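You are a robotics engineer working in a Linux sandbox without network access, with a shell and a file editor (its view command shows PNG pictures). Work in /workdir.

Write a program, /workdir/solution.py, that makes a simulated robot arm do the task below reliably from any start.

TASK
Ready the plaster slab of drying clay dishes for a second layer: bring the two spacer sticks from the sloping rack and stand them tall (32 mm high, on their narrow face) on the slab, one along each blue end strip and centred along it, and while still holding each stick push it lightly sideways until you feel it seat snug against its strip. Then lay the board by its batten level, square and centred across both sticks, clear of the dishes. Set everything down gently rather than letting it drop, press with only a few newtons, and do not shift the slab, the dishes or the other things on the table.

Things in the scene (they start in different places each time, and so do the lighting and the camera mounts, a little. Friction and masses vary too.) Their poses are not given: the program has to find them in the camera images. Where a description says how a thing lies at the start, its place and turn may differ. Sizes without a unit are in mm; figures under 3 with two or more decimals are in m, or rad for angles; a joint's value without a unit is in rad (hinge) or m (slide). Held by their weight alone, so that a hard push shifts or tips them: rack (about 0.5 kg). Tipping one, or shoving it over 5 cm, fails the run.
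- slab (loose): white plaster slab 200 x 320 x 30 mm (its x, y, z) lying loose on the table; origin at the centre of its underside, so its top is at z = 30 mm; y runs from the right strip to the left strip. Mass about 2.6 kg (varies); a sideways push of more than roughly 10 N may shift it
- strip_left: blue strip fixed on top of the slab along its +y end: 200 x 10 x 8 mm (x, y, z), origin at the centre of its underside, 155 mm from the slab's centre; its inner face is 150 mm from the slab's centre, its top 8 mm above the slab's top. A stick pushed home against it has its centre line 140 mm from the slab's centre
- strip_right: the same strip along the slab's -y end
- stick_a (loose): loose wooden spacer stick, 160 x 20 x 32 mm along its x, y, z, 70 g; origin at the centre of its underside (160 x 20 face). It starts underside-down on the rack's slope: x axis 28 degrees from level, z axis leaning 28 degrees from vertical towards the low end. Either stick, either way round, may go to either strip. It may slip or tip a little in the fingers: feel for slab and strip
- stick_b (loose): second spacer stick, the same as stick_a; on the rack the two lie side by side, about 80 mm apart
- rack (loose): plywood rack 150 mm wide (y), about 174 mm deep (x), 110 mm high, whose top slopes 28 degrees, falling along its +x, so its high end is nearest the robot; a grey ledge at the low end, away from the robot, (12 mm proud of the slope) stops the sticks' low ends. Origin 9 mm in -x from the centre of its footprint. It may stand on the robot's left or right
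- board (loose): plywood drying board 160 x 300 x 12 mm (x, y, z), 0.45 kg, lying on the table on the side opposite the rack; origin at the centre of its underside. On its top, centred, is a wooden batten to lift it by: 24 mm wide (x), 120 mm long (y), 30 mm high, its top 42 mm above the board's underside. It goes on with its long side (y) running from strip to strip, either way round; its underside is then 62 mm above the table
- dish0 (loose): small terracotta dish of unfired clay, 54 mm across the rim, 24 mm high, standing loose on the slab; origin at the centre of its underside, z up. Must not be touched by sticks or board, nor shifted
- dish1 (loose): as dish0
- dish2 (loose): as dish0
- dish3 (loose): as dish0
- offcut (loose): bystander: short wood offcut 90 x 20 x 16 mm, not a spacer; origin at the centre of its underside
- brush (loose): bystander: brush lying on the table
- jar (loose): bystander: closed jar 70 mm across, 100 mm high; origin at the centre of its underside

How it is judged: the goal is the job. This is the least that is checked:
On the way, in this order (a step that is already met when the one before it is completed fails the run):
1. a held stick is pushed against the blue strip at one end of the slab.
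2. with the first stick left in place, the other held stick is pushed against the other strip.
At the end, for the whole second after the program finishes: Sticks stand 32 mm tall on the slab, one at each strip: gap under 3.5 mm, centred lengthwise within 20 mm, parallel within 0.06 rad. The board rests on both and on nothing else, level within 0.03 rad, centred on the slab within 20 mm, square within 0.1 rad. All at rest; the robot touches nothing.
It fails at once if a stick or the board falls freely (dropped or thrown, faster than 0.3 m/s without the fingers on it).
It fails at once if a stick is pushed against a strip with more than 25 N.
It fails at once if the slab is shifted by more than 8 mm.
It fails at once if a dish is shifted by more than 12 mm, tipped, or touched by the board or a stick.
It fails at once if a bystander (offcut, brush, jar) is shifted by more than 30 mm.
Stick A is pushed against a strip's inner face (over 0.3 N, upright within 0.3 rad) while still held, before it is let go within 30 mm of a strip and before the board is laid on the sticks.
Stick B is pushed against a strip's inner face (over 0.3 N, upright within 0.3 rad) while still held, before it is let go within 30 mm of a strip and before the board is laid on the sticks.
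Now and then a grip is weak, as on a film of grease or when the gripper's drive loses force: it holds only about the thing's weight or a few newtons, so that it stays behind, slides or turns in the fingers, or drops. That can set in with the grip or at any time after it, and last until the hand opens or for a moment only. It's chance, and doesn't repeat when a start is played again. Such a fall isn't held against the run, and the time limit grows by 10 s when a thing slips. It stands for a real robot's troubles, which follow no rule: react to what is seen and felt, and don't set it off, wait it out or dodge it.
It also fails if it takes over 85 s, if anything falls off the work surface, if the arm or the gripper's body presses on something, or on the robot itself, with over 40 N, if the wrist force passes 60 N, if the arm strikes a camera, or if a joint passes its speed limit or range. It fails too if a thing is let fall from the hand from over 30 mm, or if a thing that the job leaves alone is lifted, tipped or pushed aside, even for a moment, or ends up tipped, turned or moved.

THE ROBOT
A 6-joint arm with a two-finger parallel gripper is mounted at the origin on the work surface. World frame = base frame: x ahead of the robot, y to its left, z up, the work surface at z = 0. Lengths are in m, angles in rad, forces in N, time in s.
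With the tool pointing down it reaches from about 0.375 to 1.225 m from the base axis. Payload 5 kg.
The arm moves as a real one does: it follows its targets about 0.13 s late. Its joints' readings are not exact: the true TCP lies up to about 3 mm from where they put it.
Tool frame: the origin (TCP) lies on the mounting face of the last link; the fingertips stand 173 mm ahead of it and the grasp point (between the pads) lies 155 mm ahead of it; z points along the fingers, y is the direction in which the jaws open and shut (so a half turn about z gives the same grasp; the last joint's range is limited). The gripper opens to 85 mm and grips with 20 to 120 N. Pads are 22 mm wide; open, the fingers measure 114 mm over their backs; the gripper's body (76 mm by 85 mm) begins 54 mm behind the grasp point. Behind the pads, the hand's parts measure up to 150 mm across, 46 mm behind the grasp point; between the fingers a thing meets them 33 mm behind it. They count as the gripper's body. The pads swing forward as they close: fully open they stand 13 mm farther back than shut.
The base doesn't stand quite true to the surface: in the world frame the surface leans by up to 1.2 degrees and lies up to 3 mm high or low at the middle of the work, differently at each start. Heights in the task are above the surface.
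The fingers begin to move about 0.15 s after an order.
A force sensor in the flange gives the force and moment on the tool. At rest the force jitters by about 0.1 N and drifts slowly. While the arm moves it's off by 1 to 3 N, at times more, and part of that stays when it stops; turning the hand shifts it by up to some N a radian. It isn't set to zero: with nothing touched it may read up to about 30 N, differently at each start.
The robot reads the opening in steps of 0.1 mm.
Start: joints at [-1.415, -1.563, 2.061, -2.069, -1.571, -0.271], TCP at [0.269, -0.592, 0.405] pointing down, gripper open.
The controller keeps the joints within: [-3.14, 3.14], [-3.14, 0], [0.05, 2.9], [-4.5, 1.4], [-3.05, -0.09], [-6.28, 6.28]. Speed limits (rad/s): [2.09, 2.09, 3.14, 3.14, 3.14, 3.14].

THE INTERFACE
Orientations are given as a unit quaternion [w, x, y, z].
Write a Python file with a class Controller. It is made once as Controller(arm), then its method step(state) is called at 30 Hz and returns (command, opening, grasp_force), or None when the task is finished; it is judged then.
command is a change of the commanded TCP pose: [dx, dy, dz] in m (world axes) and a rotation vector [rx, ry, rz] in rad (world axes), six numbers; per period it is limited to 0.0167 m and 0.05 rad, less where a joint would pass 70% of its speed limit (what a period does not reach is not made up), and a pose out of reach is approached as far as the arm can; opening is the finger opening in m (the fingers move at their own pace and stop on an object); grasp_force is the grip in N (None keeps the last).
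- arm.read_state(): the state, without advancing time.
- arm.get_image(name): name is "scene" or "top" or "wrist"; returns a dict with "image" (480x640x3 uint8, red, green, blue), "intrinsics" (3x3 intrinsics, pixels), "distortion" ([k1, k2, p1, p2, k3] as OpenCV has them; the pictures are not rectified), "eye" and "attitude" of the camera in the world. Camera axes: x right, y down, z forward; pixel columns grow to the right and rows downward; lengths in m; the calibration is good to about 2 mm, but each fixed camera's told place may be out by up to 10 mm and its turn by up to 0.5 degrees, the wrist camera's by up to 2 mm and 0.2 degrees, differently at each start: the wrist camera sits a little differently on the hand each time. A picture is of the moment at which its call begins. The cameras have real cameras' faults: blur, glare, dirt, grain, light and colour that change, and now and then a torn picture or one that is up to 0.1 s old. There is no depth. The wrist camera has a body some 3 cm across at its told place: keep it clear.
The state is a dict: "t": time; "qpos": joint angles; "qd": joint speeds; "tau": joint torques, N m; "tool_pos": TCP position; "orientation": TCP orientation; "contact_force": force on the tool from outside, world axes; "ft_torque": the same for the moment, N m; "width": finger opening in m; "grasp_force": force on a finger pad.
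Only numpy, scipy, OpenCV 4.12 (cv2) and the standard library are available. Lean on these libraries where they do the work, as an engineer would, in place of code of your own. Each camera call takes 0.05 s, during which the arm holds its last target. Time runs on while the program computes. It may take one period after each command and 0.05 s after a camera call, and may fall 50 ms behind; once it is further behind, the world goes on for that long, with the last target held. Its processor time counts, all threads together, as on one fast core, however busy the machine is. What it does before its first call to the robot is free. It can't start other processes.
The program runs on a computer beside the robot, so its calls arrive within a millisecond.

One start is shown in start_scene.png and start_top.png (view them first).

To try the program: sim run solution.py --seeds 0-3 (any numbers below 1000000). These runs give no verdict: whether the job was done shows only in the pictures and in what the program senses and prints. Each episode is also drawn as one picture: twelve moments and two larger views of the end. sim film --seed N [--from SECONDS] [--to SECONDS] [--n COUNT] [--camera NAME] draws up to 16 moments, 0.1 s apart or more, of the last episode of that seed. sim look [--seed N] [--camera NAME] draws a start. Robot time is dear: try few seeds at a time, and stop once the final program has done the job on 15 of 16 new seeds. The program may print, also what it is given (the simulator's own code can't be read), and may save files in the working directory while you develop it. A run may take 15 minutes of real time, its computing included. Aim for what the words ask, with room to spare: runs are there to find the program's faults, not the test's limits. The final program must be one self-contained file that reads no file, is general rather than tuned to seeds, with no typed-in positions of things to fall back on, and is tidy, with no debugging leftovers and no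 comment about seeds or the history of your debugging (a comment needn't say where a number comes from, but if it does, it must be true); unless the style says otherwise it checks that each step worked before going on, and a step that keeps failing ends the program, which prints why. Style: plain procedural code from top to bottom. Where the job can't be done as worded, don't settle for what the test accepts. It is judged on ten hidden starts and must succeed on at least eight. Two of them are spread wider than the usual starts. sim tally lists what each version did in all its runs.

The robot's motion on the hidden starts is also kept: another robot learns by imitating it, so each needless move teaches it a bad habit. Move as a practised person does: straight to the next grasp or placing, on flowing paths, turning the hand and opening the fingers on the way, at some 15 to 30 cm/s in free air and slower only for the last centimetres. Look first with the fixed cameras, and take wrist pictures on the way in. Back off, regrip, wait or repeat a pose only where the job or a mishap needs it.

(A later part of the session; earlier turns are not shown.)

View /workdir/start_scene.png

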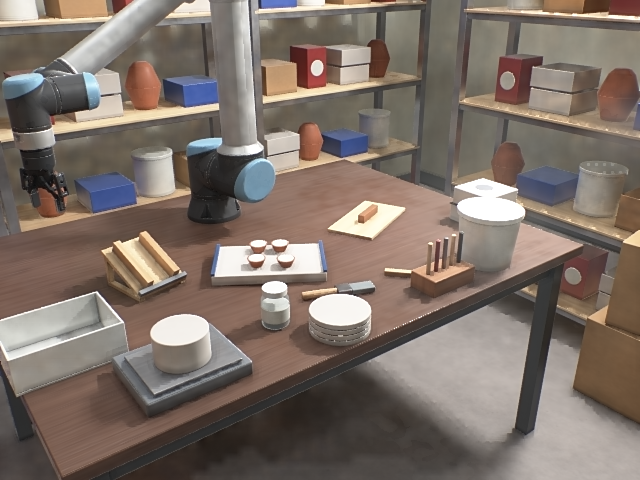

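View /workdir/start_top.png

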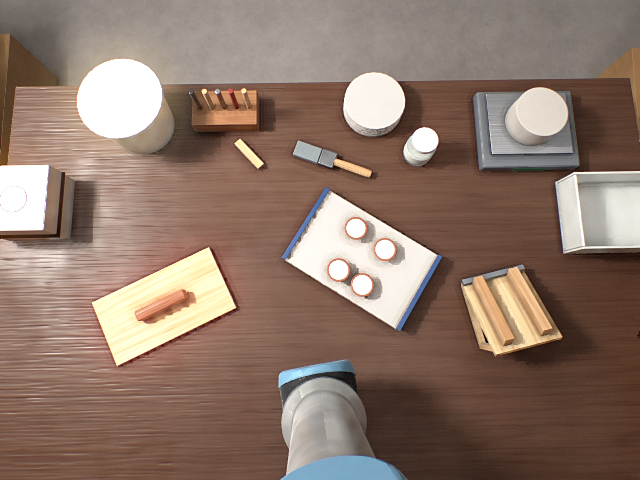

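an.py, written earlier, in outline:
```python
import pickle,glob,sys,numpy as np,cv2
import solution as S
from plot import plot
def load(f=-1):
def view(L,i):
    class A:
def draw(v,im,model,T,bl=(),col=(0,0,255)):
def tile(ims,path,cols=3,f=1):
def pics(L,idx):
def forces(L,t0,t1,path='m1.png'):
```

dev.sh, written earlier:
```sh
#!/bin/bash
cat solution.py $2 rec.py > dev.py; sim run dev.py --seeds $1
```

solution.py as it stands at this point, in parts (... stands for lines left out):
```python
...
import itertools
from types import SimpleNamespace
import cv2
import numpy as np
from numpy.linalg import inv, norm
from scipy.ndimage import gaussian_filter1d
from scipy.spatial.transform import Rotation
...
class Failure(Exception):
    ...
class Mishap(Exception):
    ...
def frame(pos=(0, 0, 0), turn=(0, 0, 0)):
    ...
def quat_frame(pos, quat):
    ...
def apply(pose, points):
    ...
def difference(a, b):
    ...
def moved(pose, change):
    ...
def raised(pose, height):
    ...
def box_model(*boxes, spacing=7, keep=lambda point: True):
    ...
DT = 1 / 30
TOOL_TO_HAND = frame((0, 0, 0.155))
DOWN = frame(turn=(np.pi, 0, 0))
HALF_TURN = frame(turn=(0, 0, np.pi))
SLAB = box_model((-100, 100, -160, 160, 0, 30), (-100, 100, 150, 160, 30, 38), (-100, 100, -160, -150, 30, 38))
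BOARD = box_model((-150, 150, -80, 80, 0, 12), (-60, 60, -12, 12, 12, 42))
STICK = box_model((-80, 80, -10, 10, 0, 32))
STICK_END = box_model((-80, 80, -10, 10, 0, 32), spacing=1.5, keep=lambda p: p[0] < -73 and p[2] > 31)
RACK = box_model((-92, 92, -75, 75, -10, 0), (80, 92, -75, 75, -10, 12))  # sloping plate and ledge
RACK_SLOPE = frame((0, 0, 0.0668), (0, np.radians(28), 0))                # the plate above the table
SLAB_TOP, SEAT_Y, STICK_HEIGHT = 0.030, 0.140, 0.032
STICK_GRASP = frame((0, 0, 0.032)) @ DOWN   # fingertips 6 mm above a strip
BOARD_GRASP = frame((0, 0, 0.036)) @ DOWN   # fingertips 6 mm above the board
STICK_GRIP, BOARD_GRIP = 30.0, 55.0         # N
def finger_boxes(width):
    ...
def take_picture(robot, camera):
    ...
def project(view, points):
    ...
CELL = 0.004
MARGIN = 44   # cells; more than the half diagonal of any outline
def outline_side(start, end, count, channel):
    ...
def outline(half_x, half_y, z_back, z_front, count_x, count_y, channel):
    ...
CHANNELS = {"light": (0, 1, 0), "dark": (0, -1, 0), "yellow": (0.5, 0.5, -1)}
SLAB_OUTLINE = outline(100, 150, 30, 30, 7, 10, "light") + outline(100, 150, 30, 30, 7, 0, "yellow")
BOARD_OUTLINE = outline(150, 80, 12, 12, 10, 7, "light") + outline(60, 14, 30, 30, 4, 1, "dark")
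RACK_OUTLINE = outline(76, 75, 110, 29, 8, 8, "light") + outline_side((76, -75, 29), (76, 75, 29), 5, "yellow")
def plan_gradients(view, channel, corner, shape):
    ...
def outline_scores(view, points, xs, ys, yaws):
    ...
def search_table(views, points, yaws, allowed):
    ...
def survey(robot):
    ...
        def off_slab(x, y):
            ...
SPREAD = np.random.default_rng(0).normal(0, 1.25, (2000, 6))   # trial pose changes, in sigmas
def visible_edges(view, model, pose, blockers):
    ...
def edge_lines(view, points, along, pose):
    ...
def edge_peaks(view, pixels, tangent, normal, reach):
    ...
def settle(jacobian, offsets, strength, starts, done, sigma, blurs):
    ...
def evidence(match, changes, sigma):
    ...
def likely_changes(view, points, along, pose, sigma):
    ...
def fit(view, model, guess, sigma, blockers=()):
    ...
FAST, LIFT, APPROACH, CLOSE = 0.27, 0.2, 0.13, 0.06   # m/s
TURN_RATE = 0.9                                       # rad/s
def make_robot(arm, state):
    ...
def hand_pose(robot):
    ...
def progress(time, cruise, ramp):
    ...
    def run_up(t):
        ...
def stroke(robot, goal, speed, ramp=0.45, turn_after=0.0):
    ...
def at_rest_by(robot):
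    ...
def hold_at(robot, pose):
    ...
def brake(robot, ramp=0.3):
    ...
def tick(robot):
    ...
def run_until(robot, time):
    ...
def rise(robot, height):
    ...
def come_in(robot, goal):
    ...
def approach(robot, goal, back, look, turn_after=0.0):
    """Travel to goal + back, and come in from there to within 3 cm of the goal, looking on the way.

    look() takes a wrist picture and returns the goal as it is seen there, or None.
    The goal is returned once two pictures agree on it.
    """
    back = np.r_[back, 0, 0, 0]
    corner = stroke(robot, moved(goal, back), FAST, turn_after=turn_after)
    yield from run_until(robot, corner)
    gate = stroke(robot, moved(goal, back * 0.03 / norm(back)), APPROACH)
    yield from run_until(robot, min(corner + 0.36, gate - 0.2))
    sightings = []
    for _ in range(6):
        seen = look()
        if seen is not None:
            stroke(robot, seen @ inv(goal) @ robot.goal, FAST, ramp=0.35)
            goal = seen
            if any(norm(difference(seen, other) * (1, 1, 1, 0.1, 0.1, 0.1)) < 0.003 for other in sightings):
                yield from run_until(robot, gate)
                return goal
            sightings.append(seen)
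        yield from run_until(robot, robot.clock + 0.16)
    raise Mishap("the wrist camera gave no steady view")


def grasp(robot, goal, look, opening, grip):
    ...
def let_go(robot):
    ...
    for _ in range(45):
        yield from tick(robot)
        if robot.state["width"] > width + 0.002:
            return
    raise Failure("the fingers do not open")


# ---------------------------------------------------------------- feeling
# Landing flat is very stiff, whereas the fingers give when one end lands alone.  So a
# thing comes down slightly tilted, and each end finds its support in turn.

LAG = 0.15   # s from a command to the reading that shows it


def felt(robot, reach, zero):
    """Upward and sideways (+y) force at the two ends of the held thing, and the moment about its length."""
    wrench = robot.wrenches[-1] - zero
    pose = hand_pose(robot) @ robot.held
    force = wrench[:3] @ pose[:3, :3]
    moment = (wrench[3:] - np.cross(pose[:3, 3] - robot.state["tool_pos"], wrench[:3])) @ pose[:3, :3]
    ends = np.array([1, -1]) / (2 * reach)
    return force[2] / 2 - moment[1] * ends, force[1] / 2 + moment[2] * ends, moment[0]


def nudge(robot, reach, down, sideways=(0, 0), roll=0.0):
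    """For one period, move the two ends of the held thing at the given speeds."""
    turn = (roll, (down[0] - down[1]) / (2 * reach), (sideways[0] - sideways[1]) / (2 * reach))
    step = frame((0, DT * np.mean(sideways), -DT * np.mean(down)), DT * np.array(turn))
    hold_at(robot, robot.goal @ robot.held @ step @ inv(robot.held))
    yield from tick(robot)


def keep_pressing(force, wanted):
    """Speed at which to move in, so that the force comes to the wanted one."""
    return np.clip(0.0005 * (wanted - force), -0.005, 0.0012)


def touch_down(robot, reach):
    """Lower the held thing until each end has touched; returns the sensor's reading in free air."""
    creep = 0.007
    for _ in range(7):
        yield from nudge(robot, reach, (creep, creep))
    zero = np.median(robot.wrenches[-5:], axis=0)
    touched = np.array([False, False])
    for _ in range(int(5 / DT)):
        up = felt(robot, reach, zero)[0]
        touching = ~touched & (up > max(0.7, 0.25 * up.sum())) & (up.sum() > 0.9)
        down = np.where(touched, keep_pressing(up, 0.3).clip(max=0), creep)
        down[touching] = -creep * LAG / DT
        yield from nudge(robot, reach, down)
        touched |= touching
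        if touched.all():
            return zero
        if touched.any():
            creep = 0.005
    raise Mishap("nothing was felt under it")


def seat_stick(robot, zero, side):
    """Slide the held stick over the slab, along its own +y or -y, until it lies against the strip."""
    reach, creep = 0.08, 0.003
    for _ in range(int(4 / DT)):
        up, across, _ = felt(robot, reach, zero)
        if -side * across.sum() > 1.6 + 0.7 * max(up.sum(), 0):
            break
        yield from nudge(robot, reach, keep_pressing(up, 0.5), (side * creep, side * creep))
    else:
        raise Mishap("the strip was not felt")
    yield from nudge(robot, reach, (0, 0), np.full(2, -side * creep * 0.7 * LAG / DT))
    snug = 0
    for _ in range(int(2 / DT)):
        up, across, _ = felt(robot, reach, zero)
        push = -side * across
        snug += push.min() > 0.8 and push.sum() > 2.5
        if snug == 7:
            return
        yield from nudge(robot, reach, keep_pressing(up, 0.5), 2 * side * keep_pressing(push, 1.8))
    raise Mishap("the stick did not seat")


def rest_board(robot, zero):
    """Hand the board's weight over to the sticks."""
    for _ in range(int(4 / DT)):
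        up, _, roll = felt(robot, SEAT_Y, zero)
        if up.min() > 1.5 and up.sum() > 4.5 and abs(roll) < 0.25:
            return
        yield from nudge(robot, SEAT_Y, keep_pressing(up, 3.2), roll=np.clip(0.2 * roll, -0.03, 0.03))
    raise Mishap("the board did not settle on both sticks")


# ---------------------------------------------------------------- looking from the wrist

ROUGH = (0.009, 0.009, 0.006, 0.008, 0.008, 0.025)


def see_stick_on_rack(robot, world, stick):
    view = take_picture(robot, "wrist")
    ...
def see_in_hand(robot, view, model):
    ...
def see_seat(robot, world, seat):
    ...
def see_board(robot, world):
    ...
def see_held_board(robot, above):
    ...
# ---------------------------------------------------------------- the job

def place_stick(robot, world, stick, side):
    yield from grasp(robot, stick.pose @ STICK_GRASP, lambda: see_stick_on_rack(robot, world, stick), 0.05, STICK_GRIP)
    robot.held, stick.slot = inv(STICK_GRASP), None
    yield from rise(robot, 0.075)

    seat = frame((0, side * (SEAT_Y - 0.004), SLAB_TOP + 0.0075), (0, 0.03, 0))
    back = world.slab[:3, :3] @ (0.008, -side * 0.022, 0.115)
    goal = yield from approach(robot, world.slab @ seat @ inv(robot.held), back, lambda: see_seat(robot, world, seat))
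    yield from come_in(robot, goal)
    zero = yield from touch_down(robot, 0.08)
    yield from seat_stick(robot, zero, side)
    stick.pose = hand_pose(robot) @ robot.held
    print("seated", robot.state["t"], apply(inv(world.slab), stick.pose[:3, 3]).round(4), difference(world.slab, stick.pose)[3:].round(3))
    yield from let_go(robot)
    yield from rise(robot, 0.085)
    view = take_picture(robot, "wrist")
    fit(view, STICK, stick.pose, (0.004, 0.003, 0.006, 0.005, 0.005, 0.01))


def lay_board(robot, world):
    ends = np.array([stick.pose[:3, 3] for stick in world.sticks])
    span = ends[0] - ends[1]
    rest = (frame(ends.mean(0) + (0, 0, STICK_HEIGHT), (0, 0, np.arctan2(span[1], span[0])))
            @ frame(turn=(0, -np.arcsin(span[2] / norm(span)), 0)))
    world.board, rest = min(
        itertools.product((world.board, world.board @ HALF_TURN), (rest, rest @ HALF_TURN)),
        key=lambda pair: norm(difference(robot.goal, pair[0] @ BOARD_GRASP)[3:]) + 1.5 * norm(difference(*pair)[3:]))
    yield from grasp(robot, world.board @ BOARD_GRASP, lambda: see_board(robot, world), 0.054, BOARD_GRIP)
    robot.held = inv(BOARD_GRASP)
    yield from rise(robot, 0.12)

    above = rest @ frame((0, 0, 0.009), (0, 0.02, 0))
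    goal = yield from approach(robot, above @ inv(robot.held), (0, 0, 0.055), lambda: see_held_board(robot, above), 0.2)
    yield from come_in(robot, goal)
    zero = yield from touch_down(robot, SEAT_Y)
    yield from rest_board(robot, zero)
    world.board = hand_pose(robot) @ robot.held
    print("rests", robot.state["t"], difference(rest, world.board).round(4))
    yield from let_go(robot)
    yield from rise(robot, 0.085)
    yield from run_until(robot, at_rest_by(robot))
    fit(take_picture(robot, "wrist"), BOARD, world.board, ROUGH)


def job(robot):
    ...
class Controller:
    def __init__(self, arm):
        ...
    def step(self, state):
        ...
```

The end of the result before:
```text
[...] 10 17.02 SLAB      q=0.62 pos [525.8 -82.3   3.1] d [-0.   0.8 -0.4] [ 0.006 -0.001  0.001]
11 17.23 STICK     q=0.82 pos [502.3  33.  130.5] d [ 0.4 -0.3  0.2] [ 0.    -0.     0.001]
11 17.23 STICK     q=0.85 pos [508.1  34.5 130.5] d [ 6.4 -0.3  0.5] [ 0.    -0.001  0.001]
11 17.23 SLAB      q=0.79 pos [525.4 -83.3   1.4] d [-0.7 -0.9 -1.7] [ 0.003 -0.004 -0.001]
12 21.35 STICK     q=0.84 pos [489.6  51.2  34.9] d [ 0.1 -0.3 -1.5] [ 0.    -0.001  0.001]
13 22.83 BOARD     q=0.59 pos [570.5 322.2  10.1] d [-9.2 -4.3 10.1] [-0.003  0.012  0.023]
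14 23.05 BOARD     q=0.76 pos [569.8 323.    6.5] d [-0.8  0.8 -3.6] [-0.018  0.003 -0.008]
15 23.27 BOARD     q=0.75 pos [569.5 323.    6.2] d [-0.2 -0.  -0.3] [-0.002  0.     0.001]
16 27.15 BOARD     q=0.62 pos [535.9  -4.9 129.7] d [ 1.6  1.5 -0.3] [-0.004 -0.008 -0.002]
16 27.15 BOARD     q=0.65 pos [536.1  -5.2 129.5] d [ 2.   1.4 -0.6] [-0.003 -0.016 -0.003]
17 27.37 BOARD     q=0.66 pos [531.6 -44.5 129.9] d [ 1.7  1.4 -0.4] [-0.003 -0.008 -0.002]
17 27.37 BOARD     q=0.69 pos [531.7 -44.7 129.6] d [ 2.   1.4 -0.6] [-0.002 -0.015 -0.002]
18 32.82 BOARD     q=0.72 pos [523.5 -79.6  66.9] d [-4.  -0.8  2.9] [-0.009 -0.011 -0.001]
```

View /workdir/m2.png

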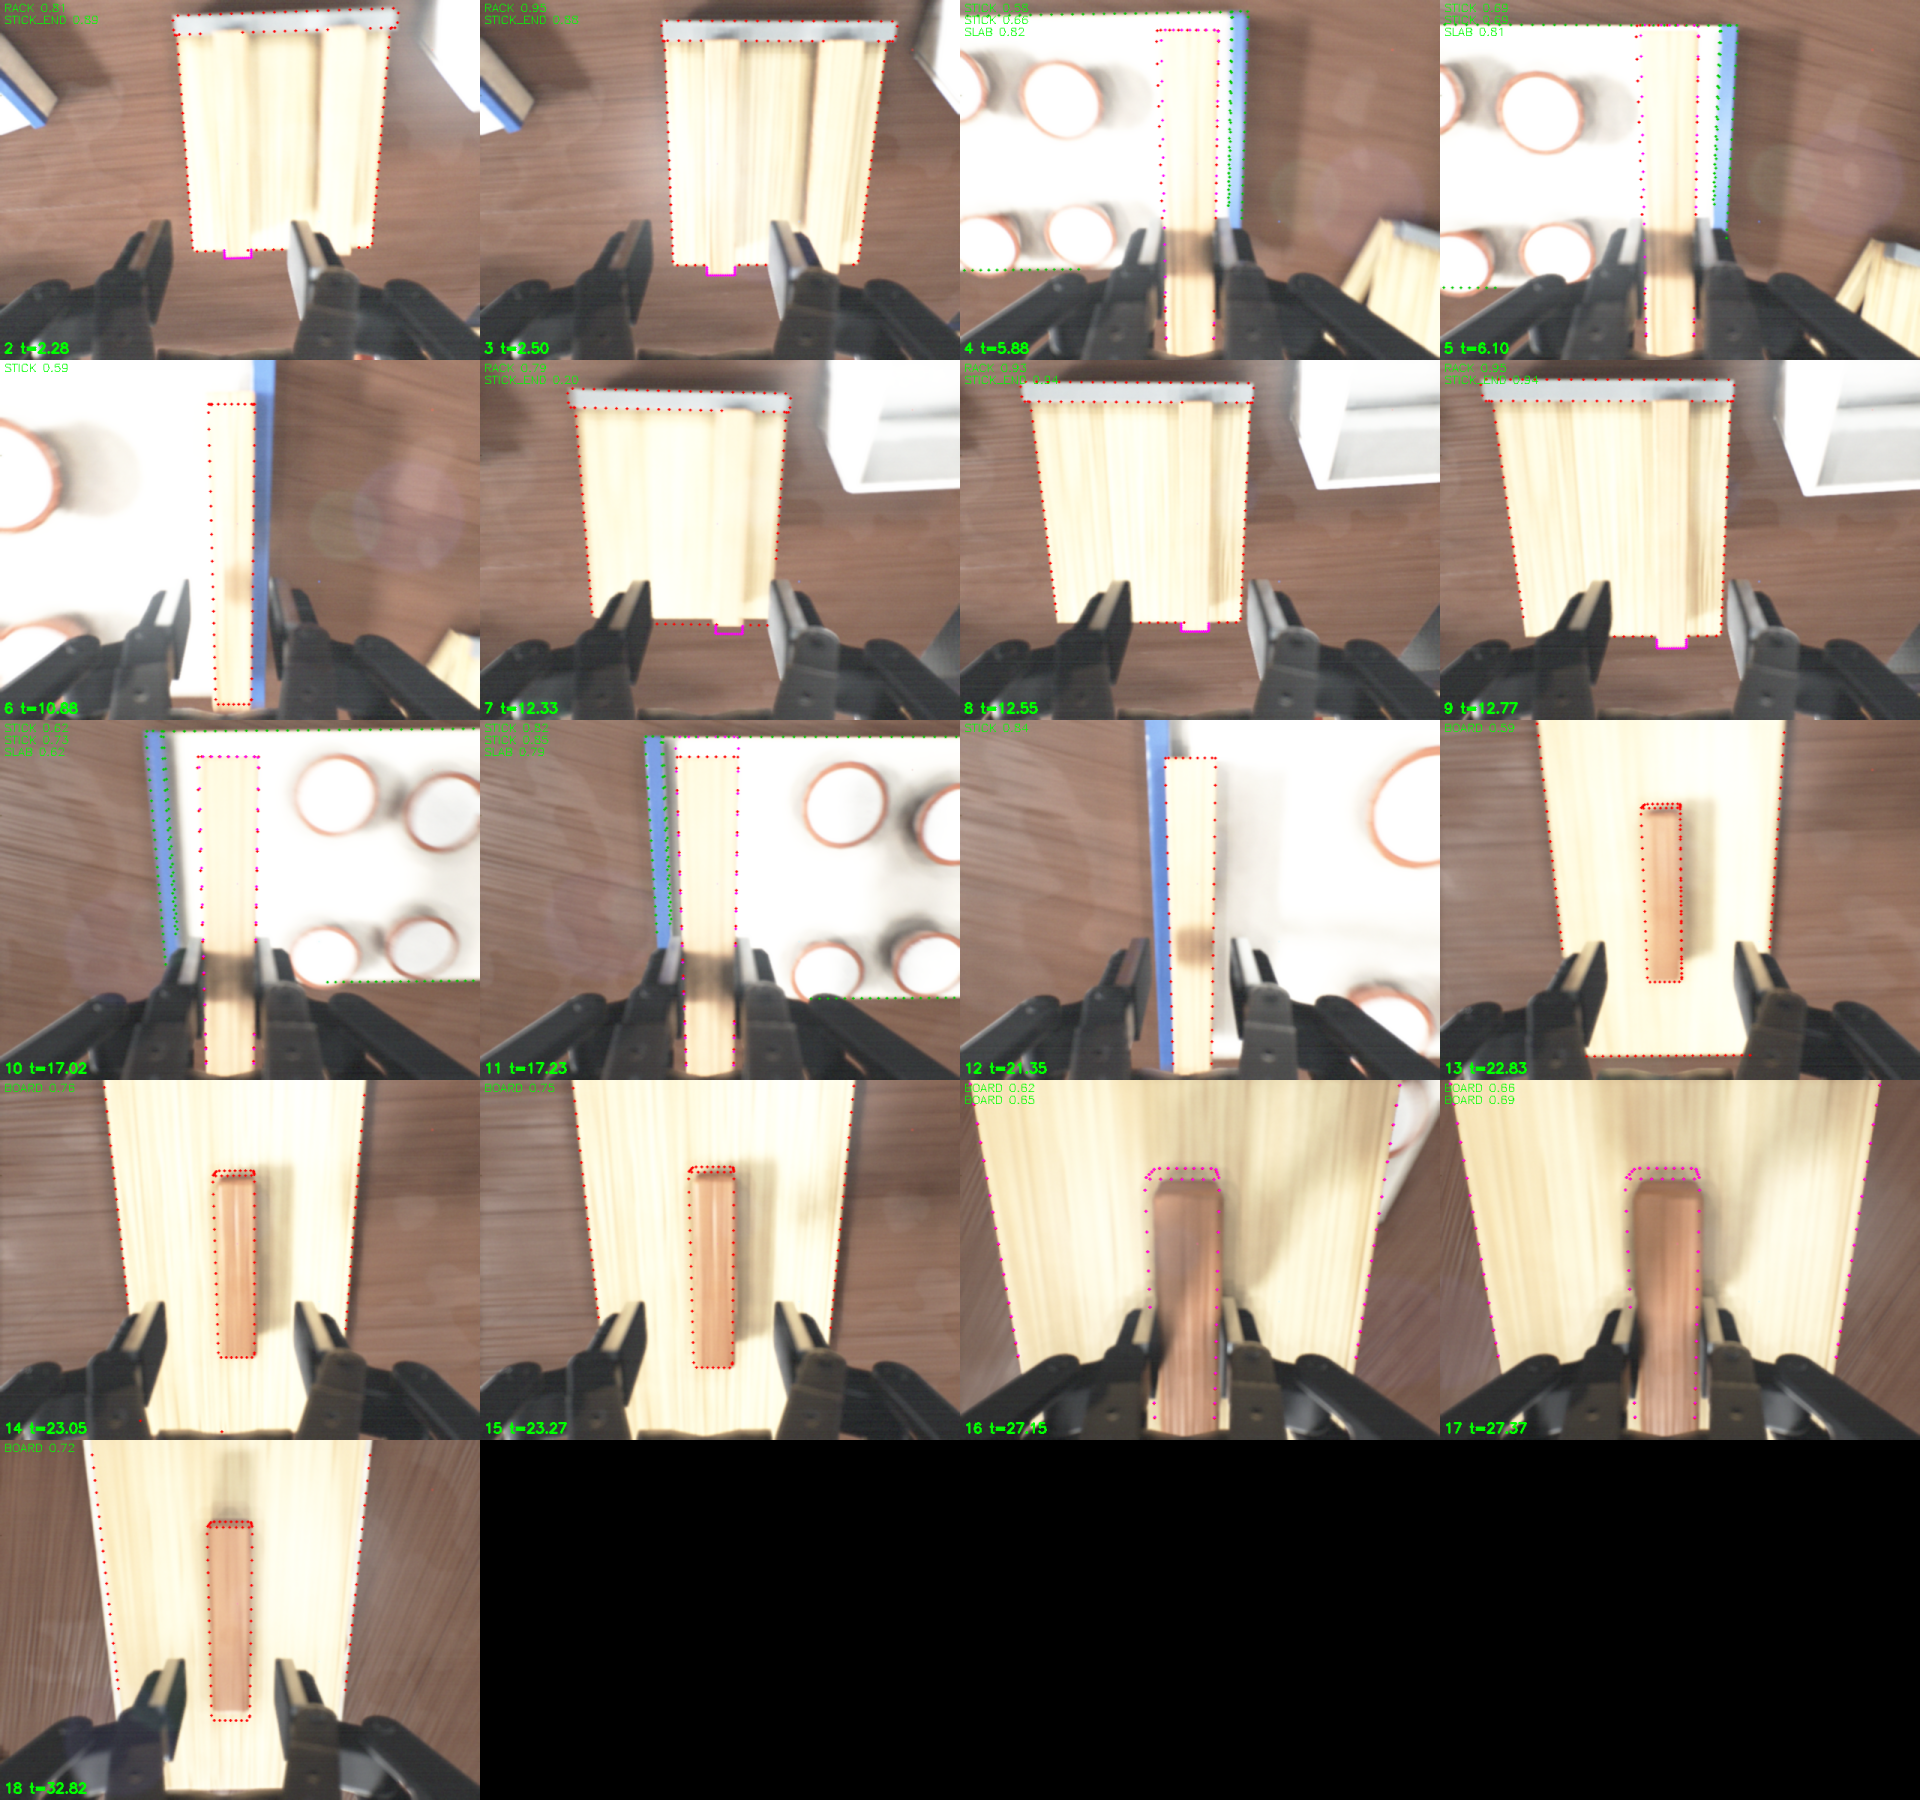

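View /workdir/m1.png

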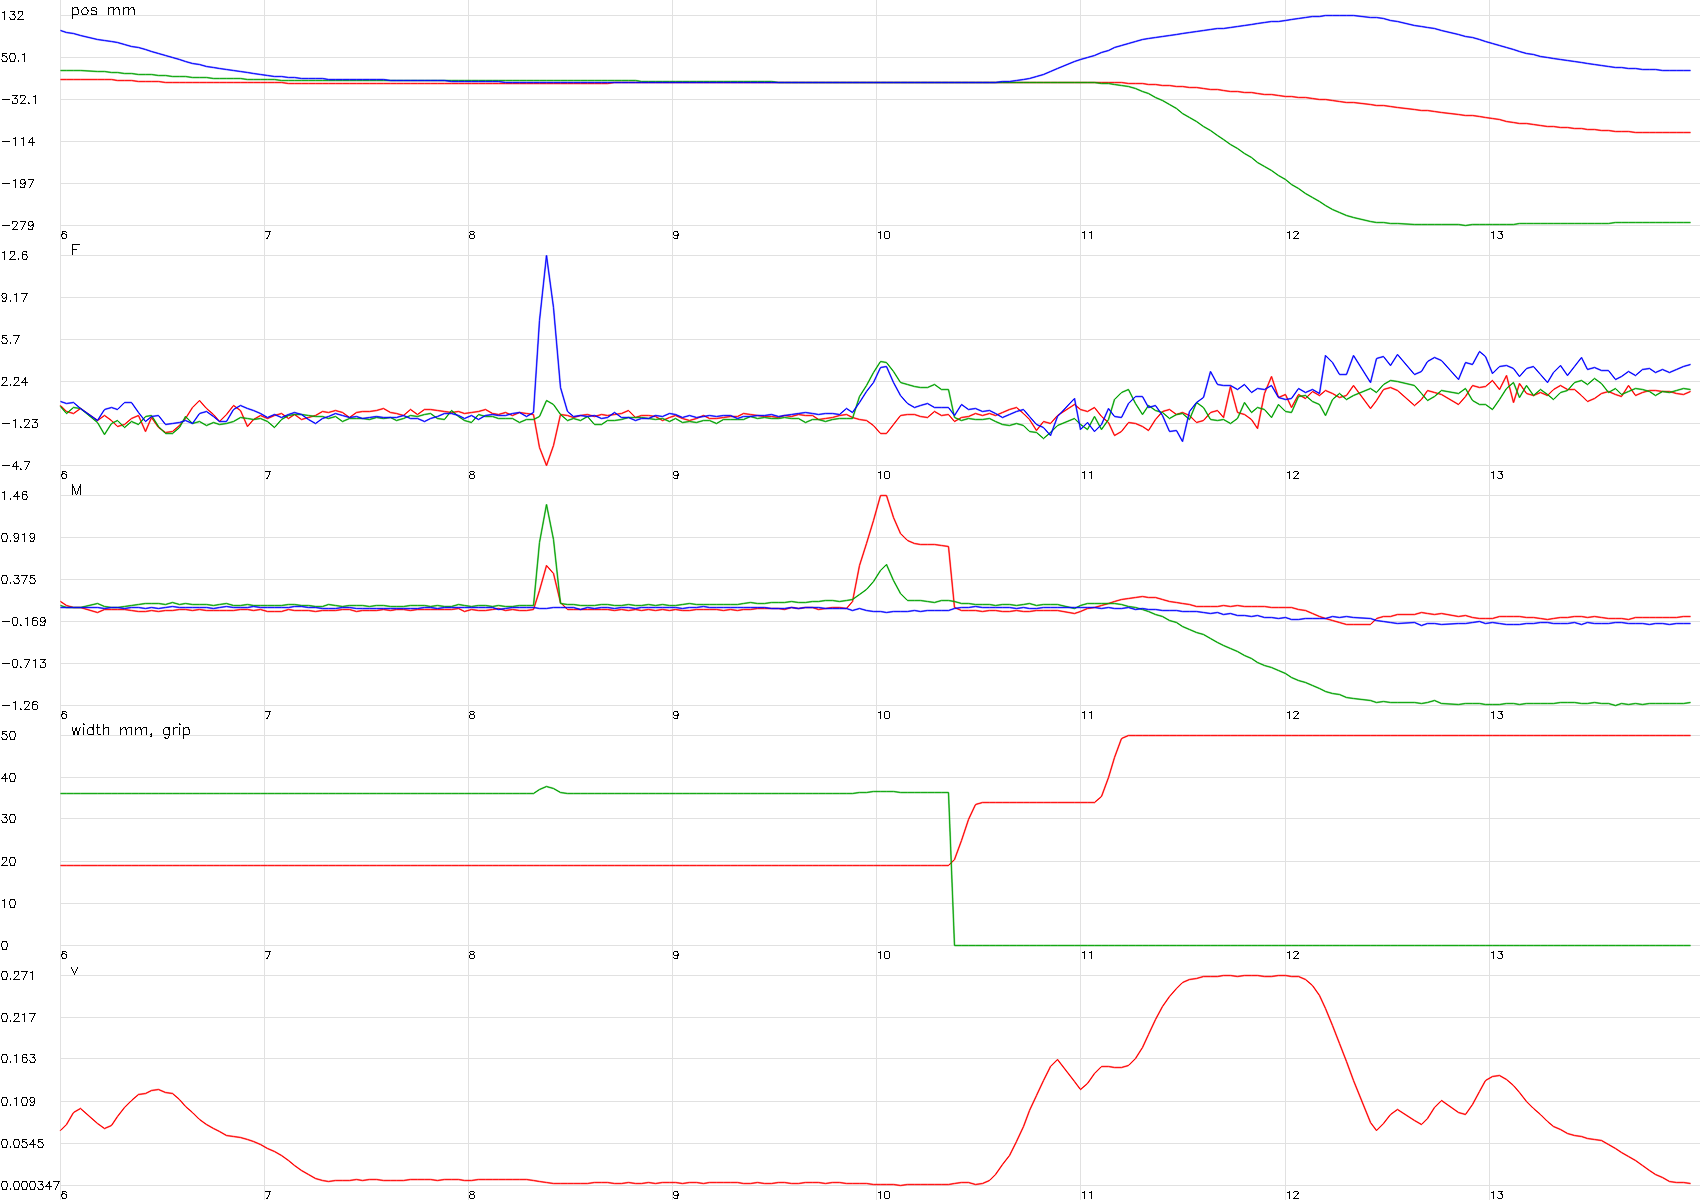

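```bash
cd /workdir; cat >> an.py <<'E'
def wrench(L,t0,t1,lever=0,every=1):
    st=[s for s,c in L['step'] if t0<=s['t']<=t1]; z=np.mean([np.r_[s['contact_force'],s['ft_torque']] for s in st[:5]],0); T0=S.quat_frame(st[0]['tool_pos'],st[0]['orientation'])@S.TOOL_TO_HAND@S.DOWN
    for s in st[::every]:
        T=S.quat_frame(s['tool_pos'],s['orientation'])@S.TOOL_TO_HAND@S.DOWN; w=np.r_[s['contact_force'],s['ft_torque']]-z; F=w[:3]@T[:3,:3]; M=w[3:]@T[:3,:3]-np.cross([0,0,-lever],F)
        d=S.difference(np.eye(4),np.linalg.inv(T0)@T)
        print(f"{s['t']:.2f}",(d*1000).round(2),F.round(1),M.round(2),round(s['grasp_force'],1),round(s['width']*1000,1))
E
python3 -c "
from an import *
L=load(); wrench(L,7.3,8.6); wrench(L,9.6,10.4);print(); wrench(L,28.6,31.9,0,2)"
```

```text
7.32 [ 0.  0.  0. -0. -0.  0.] [ 0.  -0.  -0.1] [ 0.01  0.01 -0.  ] 36.1 18.9
7.35 [ 0.03 -0.01 -0.17 -0.03 -0.05 -0.  ] [0.3 0.1 0.2] [-0. -0. -0.] 36.1 18.9
7.38 [ 0.01 -0.06 -0.38 -0.   -0.07 -0.07] [-0.  -0.2  0. ] [ 0.   -0.01  0.  ] 36.1 18.9
7.42 [ 0.03 -0.04 -0.53 -0.07 -0.14 -0.02] [-0.3  0.1 -0.2] [0.01 0.   0.01] 36.1 18.9
7.45 [ 0.03 -0.03 -0.81 -0.02 -0.11  0.04] [ 0. -0. -0.] [-0.02  0.   -0.  ] 36.1 18.9
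7.48 [ 0.02 -0.04 -1.02 -0.02 -0.08  0.01] [ 0.2  0.  -0.2] [-0.01  0.   -0.01] 36.1 18.9
7.52 [ 0.05 -0.07 -1.21 -0.07 -0.15  0.05] [ 0.1 -0.1 -0.1] [-0.   -0.01 -0.01] 36.1 18.9
7.55 [-0.01 -0.03 -1.5  -0.03 -0.05  0.02] [ 0.2 -0.  -0. ] [-0. -0. -0.] 36.1 18.9
7.58 [-0.01 -0.03 -1.73  0.01 -0.06 -0.02] [ 0.4 -0.1 -0.2] [ 0.01 -0.   -0.  ] 36.1 18.9
7.62 [ 0.    0.   -1.95 -0.02 -0.06  0.03] [ 0.1  0.  -0.1] [-0.01 -0.01 -0.  ] 36.1 18.9
7.65 [ 0.02 -0.01 -2.19  0.03 -0.06  0.04] [-0.  -0.2 -0.1] [ 0.01 -0.02 -0.  ] 36.1 18.9
7.68 [ 0.02 -0.07 -2.36 -0.12 -0.12  0.04] [-0.2  0.  -0. ] [ 0.01 -0.01 -0.  ] 36.1 18.9
7.72 [ 0.04 -0.03 -2.63 -0.04 -0.14  0.06] [ 0.4  0.2 -0.2] [ 0.    0.   -0.01] 36.1 18.9
7.75 [ 0.02  0.02 -2.87 -0.   -0.05  0.08] [-0.1  0.2 -0.2] [ 0.01 -0.   -0.  ] 36.1 18.9
7.78 [ 0.02 -0.03 -3.09 -0.05 -0.06  0.01] [ 0.4  0.3 -0.5] [0.02 0.   0.01] 36.1 18.9
7.82 [ 0.01 -0.03 -3.35  0.   -0.07  0.07] [ 0.4  0.3 -0.2] [ 0.   -0.01  0.01] 36.1 18.9
7.85 [ 0.02 -0.06 -3.56 -0.05 -0.09 -0.01] [ 0.2 -0.  -0.1] [ 0.01 -0.   -0.  ] 36.1 18.9
7.88 [ 0.04 -0.03 -3.8  -0.02 -0.13  0.02] [ 0.1 -0.1  0.2] [ 0.   -0.01  0.  ] 36.1 18.9
7.92 [ 0.03 -0.   -4.04 -0.   -0.1   0.08] [0.2 0.6 0.2] [ 0.   -0.01  0.  ] 36.1 18.9
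7.95 [ 0.01 -0.06 -4.28 -0.01 -0.06  0.05] [0.2 0.1 0. ] [0.02 0.01 0.  ] 36.1 18.9
7.98 [ 0.03 -0.03 -4.5  -0.04 -0.08  0.05] [-0.1 -0.1 -0.2] [-0.01 -0.    0.  ] 36.1 18.9
8.02 [-0.   -0.05 -4.73 -0.05 -0.08  0.05] [-0.1 -0.3  0. ] [ 0.   -0.01  0.  ] 36.1 18.9
8.05 [ 0.03 -0.06 -4.95 -0.08 -0.1   0.04] [ 0.2  0.3 -0.3] [-0. -0.  0.] 36.1 18.9
8.08 [ 0.05 -0.01 -5.21 -0.02 -0.07  0.08] [0.3 0.1 0.1] [-0.    0.    0.01] 36.1 18.9
8.12 [ 0.04 -0.03 -5.43 -0.05 -0.09  0.13] [-0.   0.2  0.1] [ 0.01 -0.01  0.  ] 36.1 18.9
8.15 [ 0.01 -0.05 -5.67 -0.   -0.09 -0.03] [-0.1  0.1  0.1] [ 0.02 -0.01 -0.01] 36.1 18.9
8.18 [ 0.04 -0.05 -5.89 -0.04 -0.12  0.04] [0.1 0.  0. ] [ 0.   -0.01 -0.01] 36.1 18.9
8.22 [ 0.02 -0.01 -6.13 -0.   -0.07  0.1 ] [-0.2  0.1  0.2] [ 0.   -0.01  0.  ] 36.1 18.9
8.25 [ 0.03 -0.08 -6.34 -0.08 -0.09  0.03] [-0.  -0.3  0.3] [ 0. -0.  0.] 36.1 18.9
8.28 [ 0.01 -0.04 -6.6  -0.   -0.12 -0.05] [-0.  -0.1 -0.1] [ 0.   -0.    0.01] 36.1 18.9
8.32 [ 0.   -0.09 -6.8  -0.05 -0.12 -0.02] [-0.1 -0.   0.2] [0.01 0.   0.01] 36.1 18.9
8.35 [ 0.04 -0.04 -7.04 -0.08 -0.15  0.05] [-3.   0.9  7.8] [0.46 0.73 0.01] 37.0 18.9
8.38 [ 0.11 -0.16 -7.11 -0.37 -0.27  0.07] [-4.2  2.5 13.2] [0.89 1.11 0.02] 37.7 18.9
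8.42 [ 0.17 -0.24 -7.09 -0.52 -0.39  0.05] [-2.5  1.8  8.8] [0.68 0.71 0.03] 37.2 18.9
8.45 [ 0.14 -0.23 -6.99 -0.44 -0.3   0.04] [-0.1  0.3  2.3] [ 0.11 -0.    0.01] 36.4 18.9
8.48 [ 0.1  -0.2  -6.91 -0.3  -0.04  0.06] [-0.2 -0.1  0.4] [0.01 0.02 0.  ] 36.2 18.9
8.52 [ 0.06 -0.17 -6.85 -0.13  0.22  0.04] [-0.3  0.1 -0.1] [0.01 0.01 0.01] 36.1 18.9
8.55 [ 0.09 -0.21 -6.76 -0.16  0.24  0.14] [-0.3 -0.1 -0. ] [ 0.01 -0.   -0.02] 36.1 18.9
8.58 [ 0.04 -0.3  -6.71 -0.04  0.35  0.05] [-0.1  0.2 -0. ] [ 0.02 -0.    0.01] 36.1 18.9
9.62 [-0.  0.  0.  0. -0. -0.] [0.3 0.1 0. ] [-0.01 -0.01 -0.  ] 36.1 18.9
9.65 [-0.   -0.11 -0.01  0.02  0.01  0.  ] [ 0.  -0.1  0.1] [ 0.   -0.01  0.  ] 36.1 18.9
9.68 [-0.01 -0.2  -0.01 -0.   -0.01 -0.01] [0.1 0.  0. ] [0.01 0.   0.  ] 36.1 18.9
9.72 [ 0.   -0.34 -0.   -0.04 -0.09 -0.11] [-0.2  0.1 -0.1] [-0.01  0.01  0.  ] 36.1 18.9
9.75 [ 0.   -0.45 -0.   -0.03 -0.04 -0.06] [-0.2 -0.1 -0. ] [ 0.    0.01 -0.  ] 36.1 18.9
9.78 [-0.02 -0.53 -0.01 -0.03 -0.07 -0.05] [-0.   0.1 -0. ] [ 0.01  0.01 -0.01] 36.1 18.9
9.82 [-0.01 -0.65 -0.03  0.   -0.07 -0.11] [ 0.1  0.1 -0.1] [ 0.01  0.   -0.01] 36.1 18.9
9.85 [-0.03 -0.73 -0.05 -0.01 -0.09 -0.1 ] [0.2 0.1 0.4] [ 0.01  0.01 -0.  ] 36.2 18.9
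9.88 [-0.04 -0.82 -0.07  0.01 -0.12 -0.06] [-0.   0.2  0.1] [ 0.1   0.01 -0.03] 36.2 18.9
9.92 [-0.03 -0.85 -0.08  0.12 -0.19 -0.02] [0.2 2.  0.9] [ 0.56 -0.05  0.  ] 36.3 18.9
9.95 [-0.04 -0.91 -0.14  0.29 -0.17 -0.05] [0.4 2.9 1.8] [ 0.85 -0.07 -0.01] 36.4 18.9
9.98 [-0.03 -0.98 -0.1   0.34 -0.3  -0.04] [0.2 4.  2.5] [ 1.17 -0.04 -0.01] 36.5 18.9
10.02 [-0.03 -0.97 -0.17  0.51 -0.26  0.02] [-0.2  5.   3.8] [ 1.52  0.01 -0.  ] 36.6 18.9
10.05 [-0.03 -0.98 -0.18  0.6  -0.26  0.1 ] [-0.3  4.9  3.9] [ 1.54  0.09 -0.01] 36.7 18.9
10.08 [-0.01 -0.93 -0.13  0.57 -0.36  0.06] [0.4 4.1 2.6] [ 1.21 -0.03 -0.01] 36.6 18.9
10.12 [-0.02 -0.93 -0.15  0.48 -0.29  0.07] [0.9 3.  1.5] [ 0.97 -0.15 -0.01] 36.4 18.9
10.15 [-0.01 -0.92 -0.11  0.49 -0.42  0.05] [0.9 2.8 0.8] [ 0.86 -0.21 -0.02] 36.3 18.9
10.18 [ 0.01 -0.87 -0.09  0.42 -0.42  0.07] [0.9 2.6 0.5] [ 0.81 -0.2  -0.01] 36.3 18.9
10.22 [-0.03 -0.9  -0.08  0.39 -0.43  0.05] [0.7 2.6 0.6] [ 0.8  -0.2  -0.02] 36.2 18.9
10.25 [-0.04 -0.94 -0.1   0.43 -0.45 -0.06] [0.6 2.7 0.8] [ 0.8  -0.21 -0.01] 36.2 18.9
10.28 [-0.04 -0.91 -0.12  0.46 -0.45 -0.06] [1.1 2.7 0.6] [ 0.8  -0.22 -0.01] 36.2 18.9
10.32 [-0.02 -0.92 -0.09  0.44 -0.54 -0.05] [0.7 2.5 0.5] [ 0.79 -0.19 -0.  ] 36.2 18.9
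10.35 [-0.04 -0.91 -0.08  0.43 -0.52 -0.01] [0.8 2.4 0.5] [ 0.78 -0.19 -0.01] 36.2 18.9
10.38 [-0.08 -0.94 -0.12  0.44 -0.51 -0.14] [-0.3  0.3 -0.2] [ 0.01  0.   -0.  ] 0.0 20.4

28.62 [-0. -0.  0.  0. -0. -0.] [ 0.  -0.1 -0.2] [-0. -0.  0.] 54.0 23.0
28.68 [-0.02 -0.   -0.48 -0.05  0.05  0.01] [-0.1  0.  -0. ] [-0.01  0.   -0.  ] 54.0 23.0
28.75 [-0.03  0.06 -0.89  0.08 -0.03  0.07] [-0.1 -0.4  0.1] [-0.    0.01 -0.  ] 54.0 23.0
28.82 [-0.04 -0.   -1.38  0.04 -0.01  0.02] [ 0.2 -0.1 -0.3] [-0.02  0.01  0.01] 54.0 23.0
28.88 [-0.04  0.01 -1.85  0.08  0.04  0.04] [ 0.  -0.5  0.1] [-0.01 -0.   -0.  ] 54.0 23.0
28.95 [-0.    0.   -2.33  0.01  0.02 -0.05] [-0.3 -0.   0.1] [-0.01 -0.01  0.01] 54.0 23.0
29.02 [-0.07 -0.04 -2.84 -0.04  0.09  0.07] [-0.2  0.1  0.5] [-0.01 -0.    0.  ] 54.0 23.0
29.08 [-0.04  0.02 -3.25 -0.   -0.02  0.07] [-0.1 -0.2  0.2] [-0.02 -0.01 -0.  ] 54.0 23.0
29.15 [-0.04 -0.01 -3.74 -0.05  0.04  0.03] [ 0.4 -0.1  0.1] [-0.02 -0.02 -0.  ] 54.0 23.0
29.22 [-0.03 -0.02 -4.18  0.01  0.02  0.03] [ 0.5 -0.2 -0.3] [-0.02 -0.    0.01] 54.0 23.0
29.28 [ 0.    0.02 -4.62  0.11 -0.03 -0.04] [ 0.3 -0.6 -0.3] [-0.01 -0.01  0.  ] 54.0 23.0
29.35 [-0.02  0.01 -5.1   0.07 -0.01 -0.02] [-0.1 -0.2  0.5] [-0.02 -0.   -0.  ] 54.0 23.0
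29.42 [-0.02 -0.01 -5.57  0.02 -0.03  0.02] [ 0.2 -0.2  0.3] [-0.   -0.01  0.01] 54.0 23.0
29.48 [-0.03  0.   -6.06  0.04  0.02  0.04] [-0.  -0.1 -0.1] [-0.01 -0.01  0.01] 54.0 23.0
29.55 [ 0.02 -0.   -6.48  0.03 -0.05 -0.03] [-0.2 -0.3 -0.3] [-0.02 -0.    0.  ] 54.0 23.0
29.62 [-0.02 -0.01 -6.98  0.05  0.   -0.  ] [-0.5 -0.7 -0.4] [-0.01 -0.02  0.  ] 54.0 23.0
29.68 [-0.04  0.01 -7.44  0.07  0.02  0.02] [-0.1 -0.4 -0.5] [ 0.    0.01 -0.  ] 54.0 23.0
29.75 [-0.02 -0.   -7.94  0.02  0.04  0.02] [-0.4 -0.  -0.1] [-0.01 -0.01  0.01] 54.0 23.0
29.82 [-0.04 -0.01 -8.39  0.01 -0.01 -0.02] [-0.7 -0.2 -0.1] [ 0.   -0.01 -0.01] 54.0 23.0
29.88 [-0.05  0.02 -8.85  0.02 -0.03  0.13] [-0.1 -0.2 -0.2] [-0.    0.    0.02] 54.0 23.0
29.95 [-0.05  0.   -9.33 -0.    0.    0.11] [-0.3 -0.3 -0.4] [-0.02 -0.    0.01] 54.0 23.0
30.02 [-0.04  0.01 -9.8   0.01  0.05  0.07] [-0.4 -0.3  0.4] [-0.07 -0.02 -0.02] 54.1 23.0
30.08 [  0.06   0.05 -10.16   0.14  -0.2   -0.1 ] [-1.  -0.1  3.6] [-0.26  0.15 -0.04] 54.3 23.0
30.15 [  0.05   0.11 -10.23   0.18  -1.68  -0.01] [-0.6 -1.3  4.3] [-0.56  0.09 -0.03] 54.2 23.0
30.22 [  0.01   0.06 -10.08  -0.43  -2.16   0.02] [ 0.4 -0.8  1.9] [-0.31 -0.12 -0.01] 54.0 23.0
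30.28 [ -0.07   0.1  -10.06  -1.79  -2.16   0.08] [-0.1 -0.2  0.4] [-0.04 -0.05  0.  ] 53.9 23.0
30.35 [ -0.03   0.15 -10.07  -3.22  -2.24  -0.02] [-0.  -0.  -0.2] [-0.01 -0.04  0.  ] 53.9 23.0
30.42 [ -0.05   0.18 -10.16  -4.08  -2.19   0.06] [0.1 0.1 0.1] [ 0.01 -0.05  0.01] 53.9 23.0
30.48 [ -0.14   0.17 -10.26  -4.64  -2.07   0.07] [-0.   0.   0.3] [ 0.02 -0.04  0.01] 54.0 23.0
30.55 [ -0.03   0.24 -10.29  -4.8   -2.19   0.02] [ 0.3 -0.1  0.4] [ 0.01 -0.01  0.01] 54.0 23.0
30.62 [ -0.06   0.22 -10.39  -4.99  -2.12   0.04] [-0.5 -0.1  1.5] [-0.05  0.07 -0.01] 54.1 23.0
30.68 [ -0.04   0.24 -10.43  -5.07  -2.17  -0.07] [-0.6 -0.2  2.1] [-0.11  0.13  0.  ] 54.2 23.0
30.75 [ -0.05   0.29 -10.48  -5.68  -2.25   0.04] [-0.9 -0.3  2.3] [-0.14  0.14  0.  ] 54.2 23.0
30.82 [ -0.07   0.28 -10.6   -6.84  -2.21   0.05] [-0.5 -0.2  2. ] [-0.08  0.14 -0.  ] 54.2 23.0
30.88 [ -0.1    0.34 -10.67  -8.2   -2.23   0.1 ] [-0.4 -0.3  1.6] [-0.1   0.06 -0.01] 54.0 23.0
30.95 [ -0.07   0.37 -10.76  -9.54  -2.27  -0.  ] [-0.3 -0.5  1.6] [-0.07  0.05 -0.02] 54.0 23.0
31.02 [ -0.06   0.44 -10.81 -10.5   -2.34   0.04] [-0.3 -0.2  1.2] [-0.05  0.03 -0.03] 54.0 23.0
31.08 [ -0.03   0.48 -10.87 -11.14  -2.4    0.04] [-0.2 -0.2  1.8] [-0.08  0.04 -0.02] 54.2 23.0
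31.15 [ -0.02   0.5  -10.92 -11.57  -2.46  -0.01] [-0.4 -0.2  2.3] [-0.1   0.08 -0.02] 54.2 23.0
31.22 [ -0.03   0.53 -11.01 -12.25  -2.4    0.05] [-0.4 -0.1  2.6] [-0.11  0.12 -0.02] 54.2 23.0
31.28 [ -0.05   0.55 -11.09 -13.16  -2.37  -0.04] [-0.7 -0.1  2.2] [-0.09  0.11 -0.01] 54.2 23.0
31.35 [ -0.03   0.58 -11.14 -14.47  -2.38  -0.03] [-0.5 -0.2  1.6] [-0.09  0.1  -0.02] 54.0 23.0
31.42 [ -0.06   0.6  -11.24 -15.94  -2.33   0.04] [-0.2 -0.1  1.4] [-0.05  0.08 -0.02] 54.0 23.0
31.48 [ -0.08   0.69 -11.31 -16.93  -2.39   0.08] [-0.4 -0.3  1.6] [-0.03  0.06 -0.01] 54.0 23.0
31.55 [ -0.06   0.67 -11.41 -17.72  -2.37   0.01] [-0.3 -0.   2.1] [-0.03  0.07 -0.02] 54.2 23.0
31.62 [ -0.03   0.75 -11.39 -17.94  -2.52   0.05] [-0.4 -0.3  2.6] [-0.08  0.14 -0.03] 54.2 23.0
31.68 [  0.02   0.75 -11.47 -18.36  -2.51  -0.08] [-0.9 -0.3  3.1] [-0.14  0.18 -0.02] 54.3 23.0
31.75 [ -0.01   0.75 -11.54 -19.04  -2.48  -0.01] [-1.7 -1.6  5.3] [-0.43  0.36 -0.03] 54.5 23.0
31.82 [  0.02   0.86 -11.52 -20.03  -2.6    0.03] [-1.  -1.7  5.7] [-0.46  0.26 -0.02] 54.6 23.0
31.88 [  0.06   0.88 -11.51 -20.61  -2.69  -0.  ] [-0.9 -2.1  5.5] [-0.42  0.21 -0.04] 54.6 23.0
```

```bash
cd /workdir; python3 - <<'E'
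s=open('solution.py').read()
a=s.index('# ---------------------------------------------------------------- feeling'); b=s.index('# ---------------------------------------------------------------- looking from the wrist')
s=s[:a]+'''# ---------------------------------------------------------------- feeling
# Contact is stiff and the arm follows late, so the last millimetres are crept, and on a
# touch the command steps back by what the arm has yet to do.  What is held pivots
# about the jaws' axis, and so lies down flat by itself.

LAG = 0.13                                   # s
CREEP = 0.003                                # m/s
MOMENT_POINT = np.array([0, 0, -0.275])      # the sensor's moment is about this point of the hand


def felt(robot, zero):
    """Force and moment on the held thing, in its own axes and about its origin."""
    wrench = robot.wrenches[-1] - zero
    hand = hand_pose(robot)
    pose = hand @ robot.held
    moment = wrench[3:] - np.cross(pose[:3, 3] - apply(hand, MOMENT_POINT), wrench[:3])
    return wrench[:3] @ pose[:3, :3], moment @ pose[:3, :3]


def nudge(robot, velocity, spin=(0, 0, 0)):
    """Move the held thing for one period, in its own axes."""
    step = frame(DT * np.array(velocity), DT * np.array(spin))
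    hold_at(robot, robot.goal @ robot.held @ step @ inv(robot.held))
    yield from tick(robot)


def pressing_speed(force, wanted, most=0.001):
    """Speed at which to move in, so that the force comes to the wanted one."""
    return np.clip(0.0006 * (wanted - force), -0.004, most)


def touch_down(robot, creep):
    """Lower the held thing until it is borne; returns the sensor's reading in free air."""
    for _ in range(5):
        yield from nudge(robot, (0, 0, -creep))
    for _ in range(int(0.016 / creep / DT)):
        zero = np.median(robot.wrenches[-9:-1], axis=0)
        if felt(robot, zero)[0][2] > 1.2:
            yield from nudge(robot, (0, 0, creep * LAG / DT))
            return zero
        yield from nudge(robot, (0, 0, -creep))
    raise Mishap("nothing was felt under it")


def seat_stick(robot, zero, side):
    """Slide the held stick over the slab, along its own +y or -y, until it lies against the strip."""
    for _ in range(int(0.012 / CREEP / DT)):
        force, _ = felt(robot, zero)
        if -side * force[1] > 1.5 + 0.7 * max(force[2], 0):
            break
        yield from nudge(robot, (0, side * CREEP, -pressing_speed(force[2], 1.0)))
    else:
        raise Mishap("the strip was not felt")
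    yield from nudge(robot, (0, -side * 0.6 * CREEP * LAG / DT, 0))
    snug = 0
    for _ in range(int(2 / DT)):
        force, moment = felt(robot, zero)
        push = -side * force[1]
        snug += push > 2.2 and abs(moment[2]) < 0.05 * push
        if snug == 7:
            return
        yield from nudge(robot, (0, side * pressing_speed(push, 3.5), -pressing_speed(force[2], 1.0)),
                         (0, 0, np.clip(0.1 * moment[2], -0.02, 0.02)))
    raise Mishap("the stick did not seat")


def rest_board(robot, zero):
    """Hand the board's weight over to the sticks, rolling it until it lies along them."""
    borne = 0
    for _ in range(int(4 / DT)):
        force, moment = felt(robot, zero)
        borne += force[2] > 4.2 and abs(moment[0]) < 0.055 * force[2]
        if borne == 3:
            return
        yield from nudge(robot, (0, 0, -pressing_speed(force[2], 6.0, CREEP)),
                         (np.clip(0.3 * moment[0], -0.05, 0.05), 0, 0))
    raise Mishap("the board did not settle on the sticks")


'''+s[b:]
s=s.replace("SLAB_TOP + 0.0075), (0, 0.03, 0))","SLAB_TOP + 0.0065))").replace("touch_down(robot, 0.08)","touch_down(robot, CREEP)").replace("touch_down(robot, SEAT_Y)","touch_down(robot, 1.5 * CREEP)")
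s=s.replace("frame((0, 0, 0.009), (0, 0.02, 0))","frame((0, 0, 0.005))").replace("min(corner + 0.36, gate - 0.2)","min(corner + 0.47, gate - 0.15)")
s=s.replace("(0.008, -side * 0.022, 0.115)","(0.008, -side * 0.022, 0.12)")
open('solution.py','w').write(s)
E
./dev.sh 1-6
```

```text
seed 1: ran (36.3 s, 0.52 s of it while the program computed)
  peaks (forces smoothed over 0.04 s; joint_speed as a share of its limit): {'wrist_N': 9.42, 'joint_speed': 0.27}
  printed:
    log /workdir/logs/run_1799215453.4700.pkl
    seated 12.1167 [-0.     -0.1418  0.0296] [ 0. -0.  0.]
    seated 23.8333 [-0.      0.1386  0.0308] [-0.     0.     0.001]
    rests 33.8833 [-0.0002  0.0001 -0.0033  0.0064  0.0101 -0.0001]
seed 2: ran (33.99 s, 0.31 s of it while the program computed)
  peaks (forces smoothed over 0.04 s; joint_speed as a share of its limit): {'wrist_N': 7.05, 'joint_speed': 0.36}
  printed:
    log /workdir/logs/run_1799215453.3276.pkl
    seated 11.475 [-0.     -0.1401  0.0301] [0. 0. 0.]
    seated 21.8583 [1.000e-04 1.392e-01 3.510e-02] [-0. -0.  0.]
    rests 31.575 [-0.     -0.     -0.0027  0.0045 -0.0066 -0.0001]
seed 3: ran (32.83 s, 0.52 s of it while the program computed)
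  peaks (forces smoothed over 0.04 s; joint_speed as a share of its limit): {'wrist_N': 7.56, 'joint_speed': 0.41}
  printed:
    log /workdir/logs/run_1799215453.4393.pkl
    seated 10.8833 [-1.00e-04 -1.40e-01  3.16e-02] [ 0.    -0.    -0.001]
    seated 21.0667 [0.     0.1391 0.0338] [-0.001  0.    -0.001]
    rests 30.4167 [-0.0001  0.     -0.0026 -0.0023 -0.0132 -0.0002]
seed 4: ran (34.5 s, 0.62 s of it while the program computed)
  peaks (forces smoothed over 0.04 s; joint_speed as a share of its limit): {'wrist_N': 7.07, 'joint_speed': 0.25}
  printed:
    log /workdir/logs/run_1799215453.4450.pkl
    seated 10.45 [-0.     -0.1397  0.033 ] [ 0.    -0.    -0.001]
    seated 21.9333 [0.     0.1399 0.0306] [-0.  0. -0.]
    rests 32.0833 [-0.0001 -0.0001 -0.0027  0.0012  0.0089 -0.0001]
seed 5: ran (38.41 s, 0.64 s of it while the program computed)
  peaks (forces smoothed over 0.04 s; joint_speed as a share of its limit): {'wrist_N': 6.81, 'joint_speed': 0.39}
  printed:
    log /workdir/logs/run_1799215489.1874.pkl
    seated 13.275 [0.     0.1399 0.0327] [-0.    -0.     0.001]
    seated 25.925 [-0.     -0.14    0.0296] [ 0.  0. -0.]
    rests 35.9917 [-0.0001  0.     -0.0019  0.0067 -0.0076 -0.0002]
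seed 6: ran (8.82 s, 0.63 s of it while the program computed)
  peaks (forces smoothed over 0.04 s; joint_speed as a share of its limit): {'wrist_N': 3.83, 'joint_speed': 0.3}
  printed:
    log /workdir/logs/run_1799215490.0643.pkl
    6.8667 it slipped out of the fingers
seed 1 drawn, picture: /workdir/pics/film_35_1.png
seed 2 drawn, picture: /workdir/pics/film_35_2.png
seed 3 drawn, picture: /workdir/pics/film_35_3.png
seed 4 drawn, picture: /workdir/pics/film_35_4.png
seed 5 drawn, picture: /workdir/pics/film_35_5.png
seed 6 drawn, picture: /workdir/pics/film_35_6.png
6 run
```

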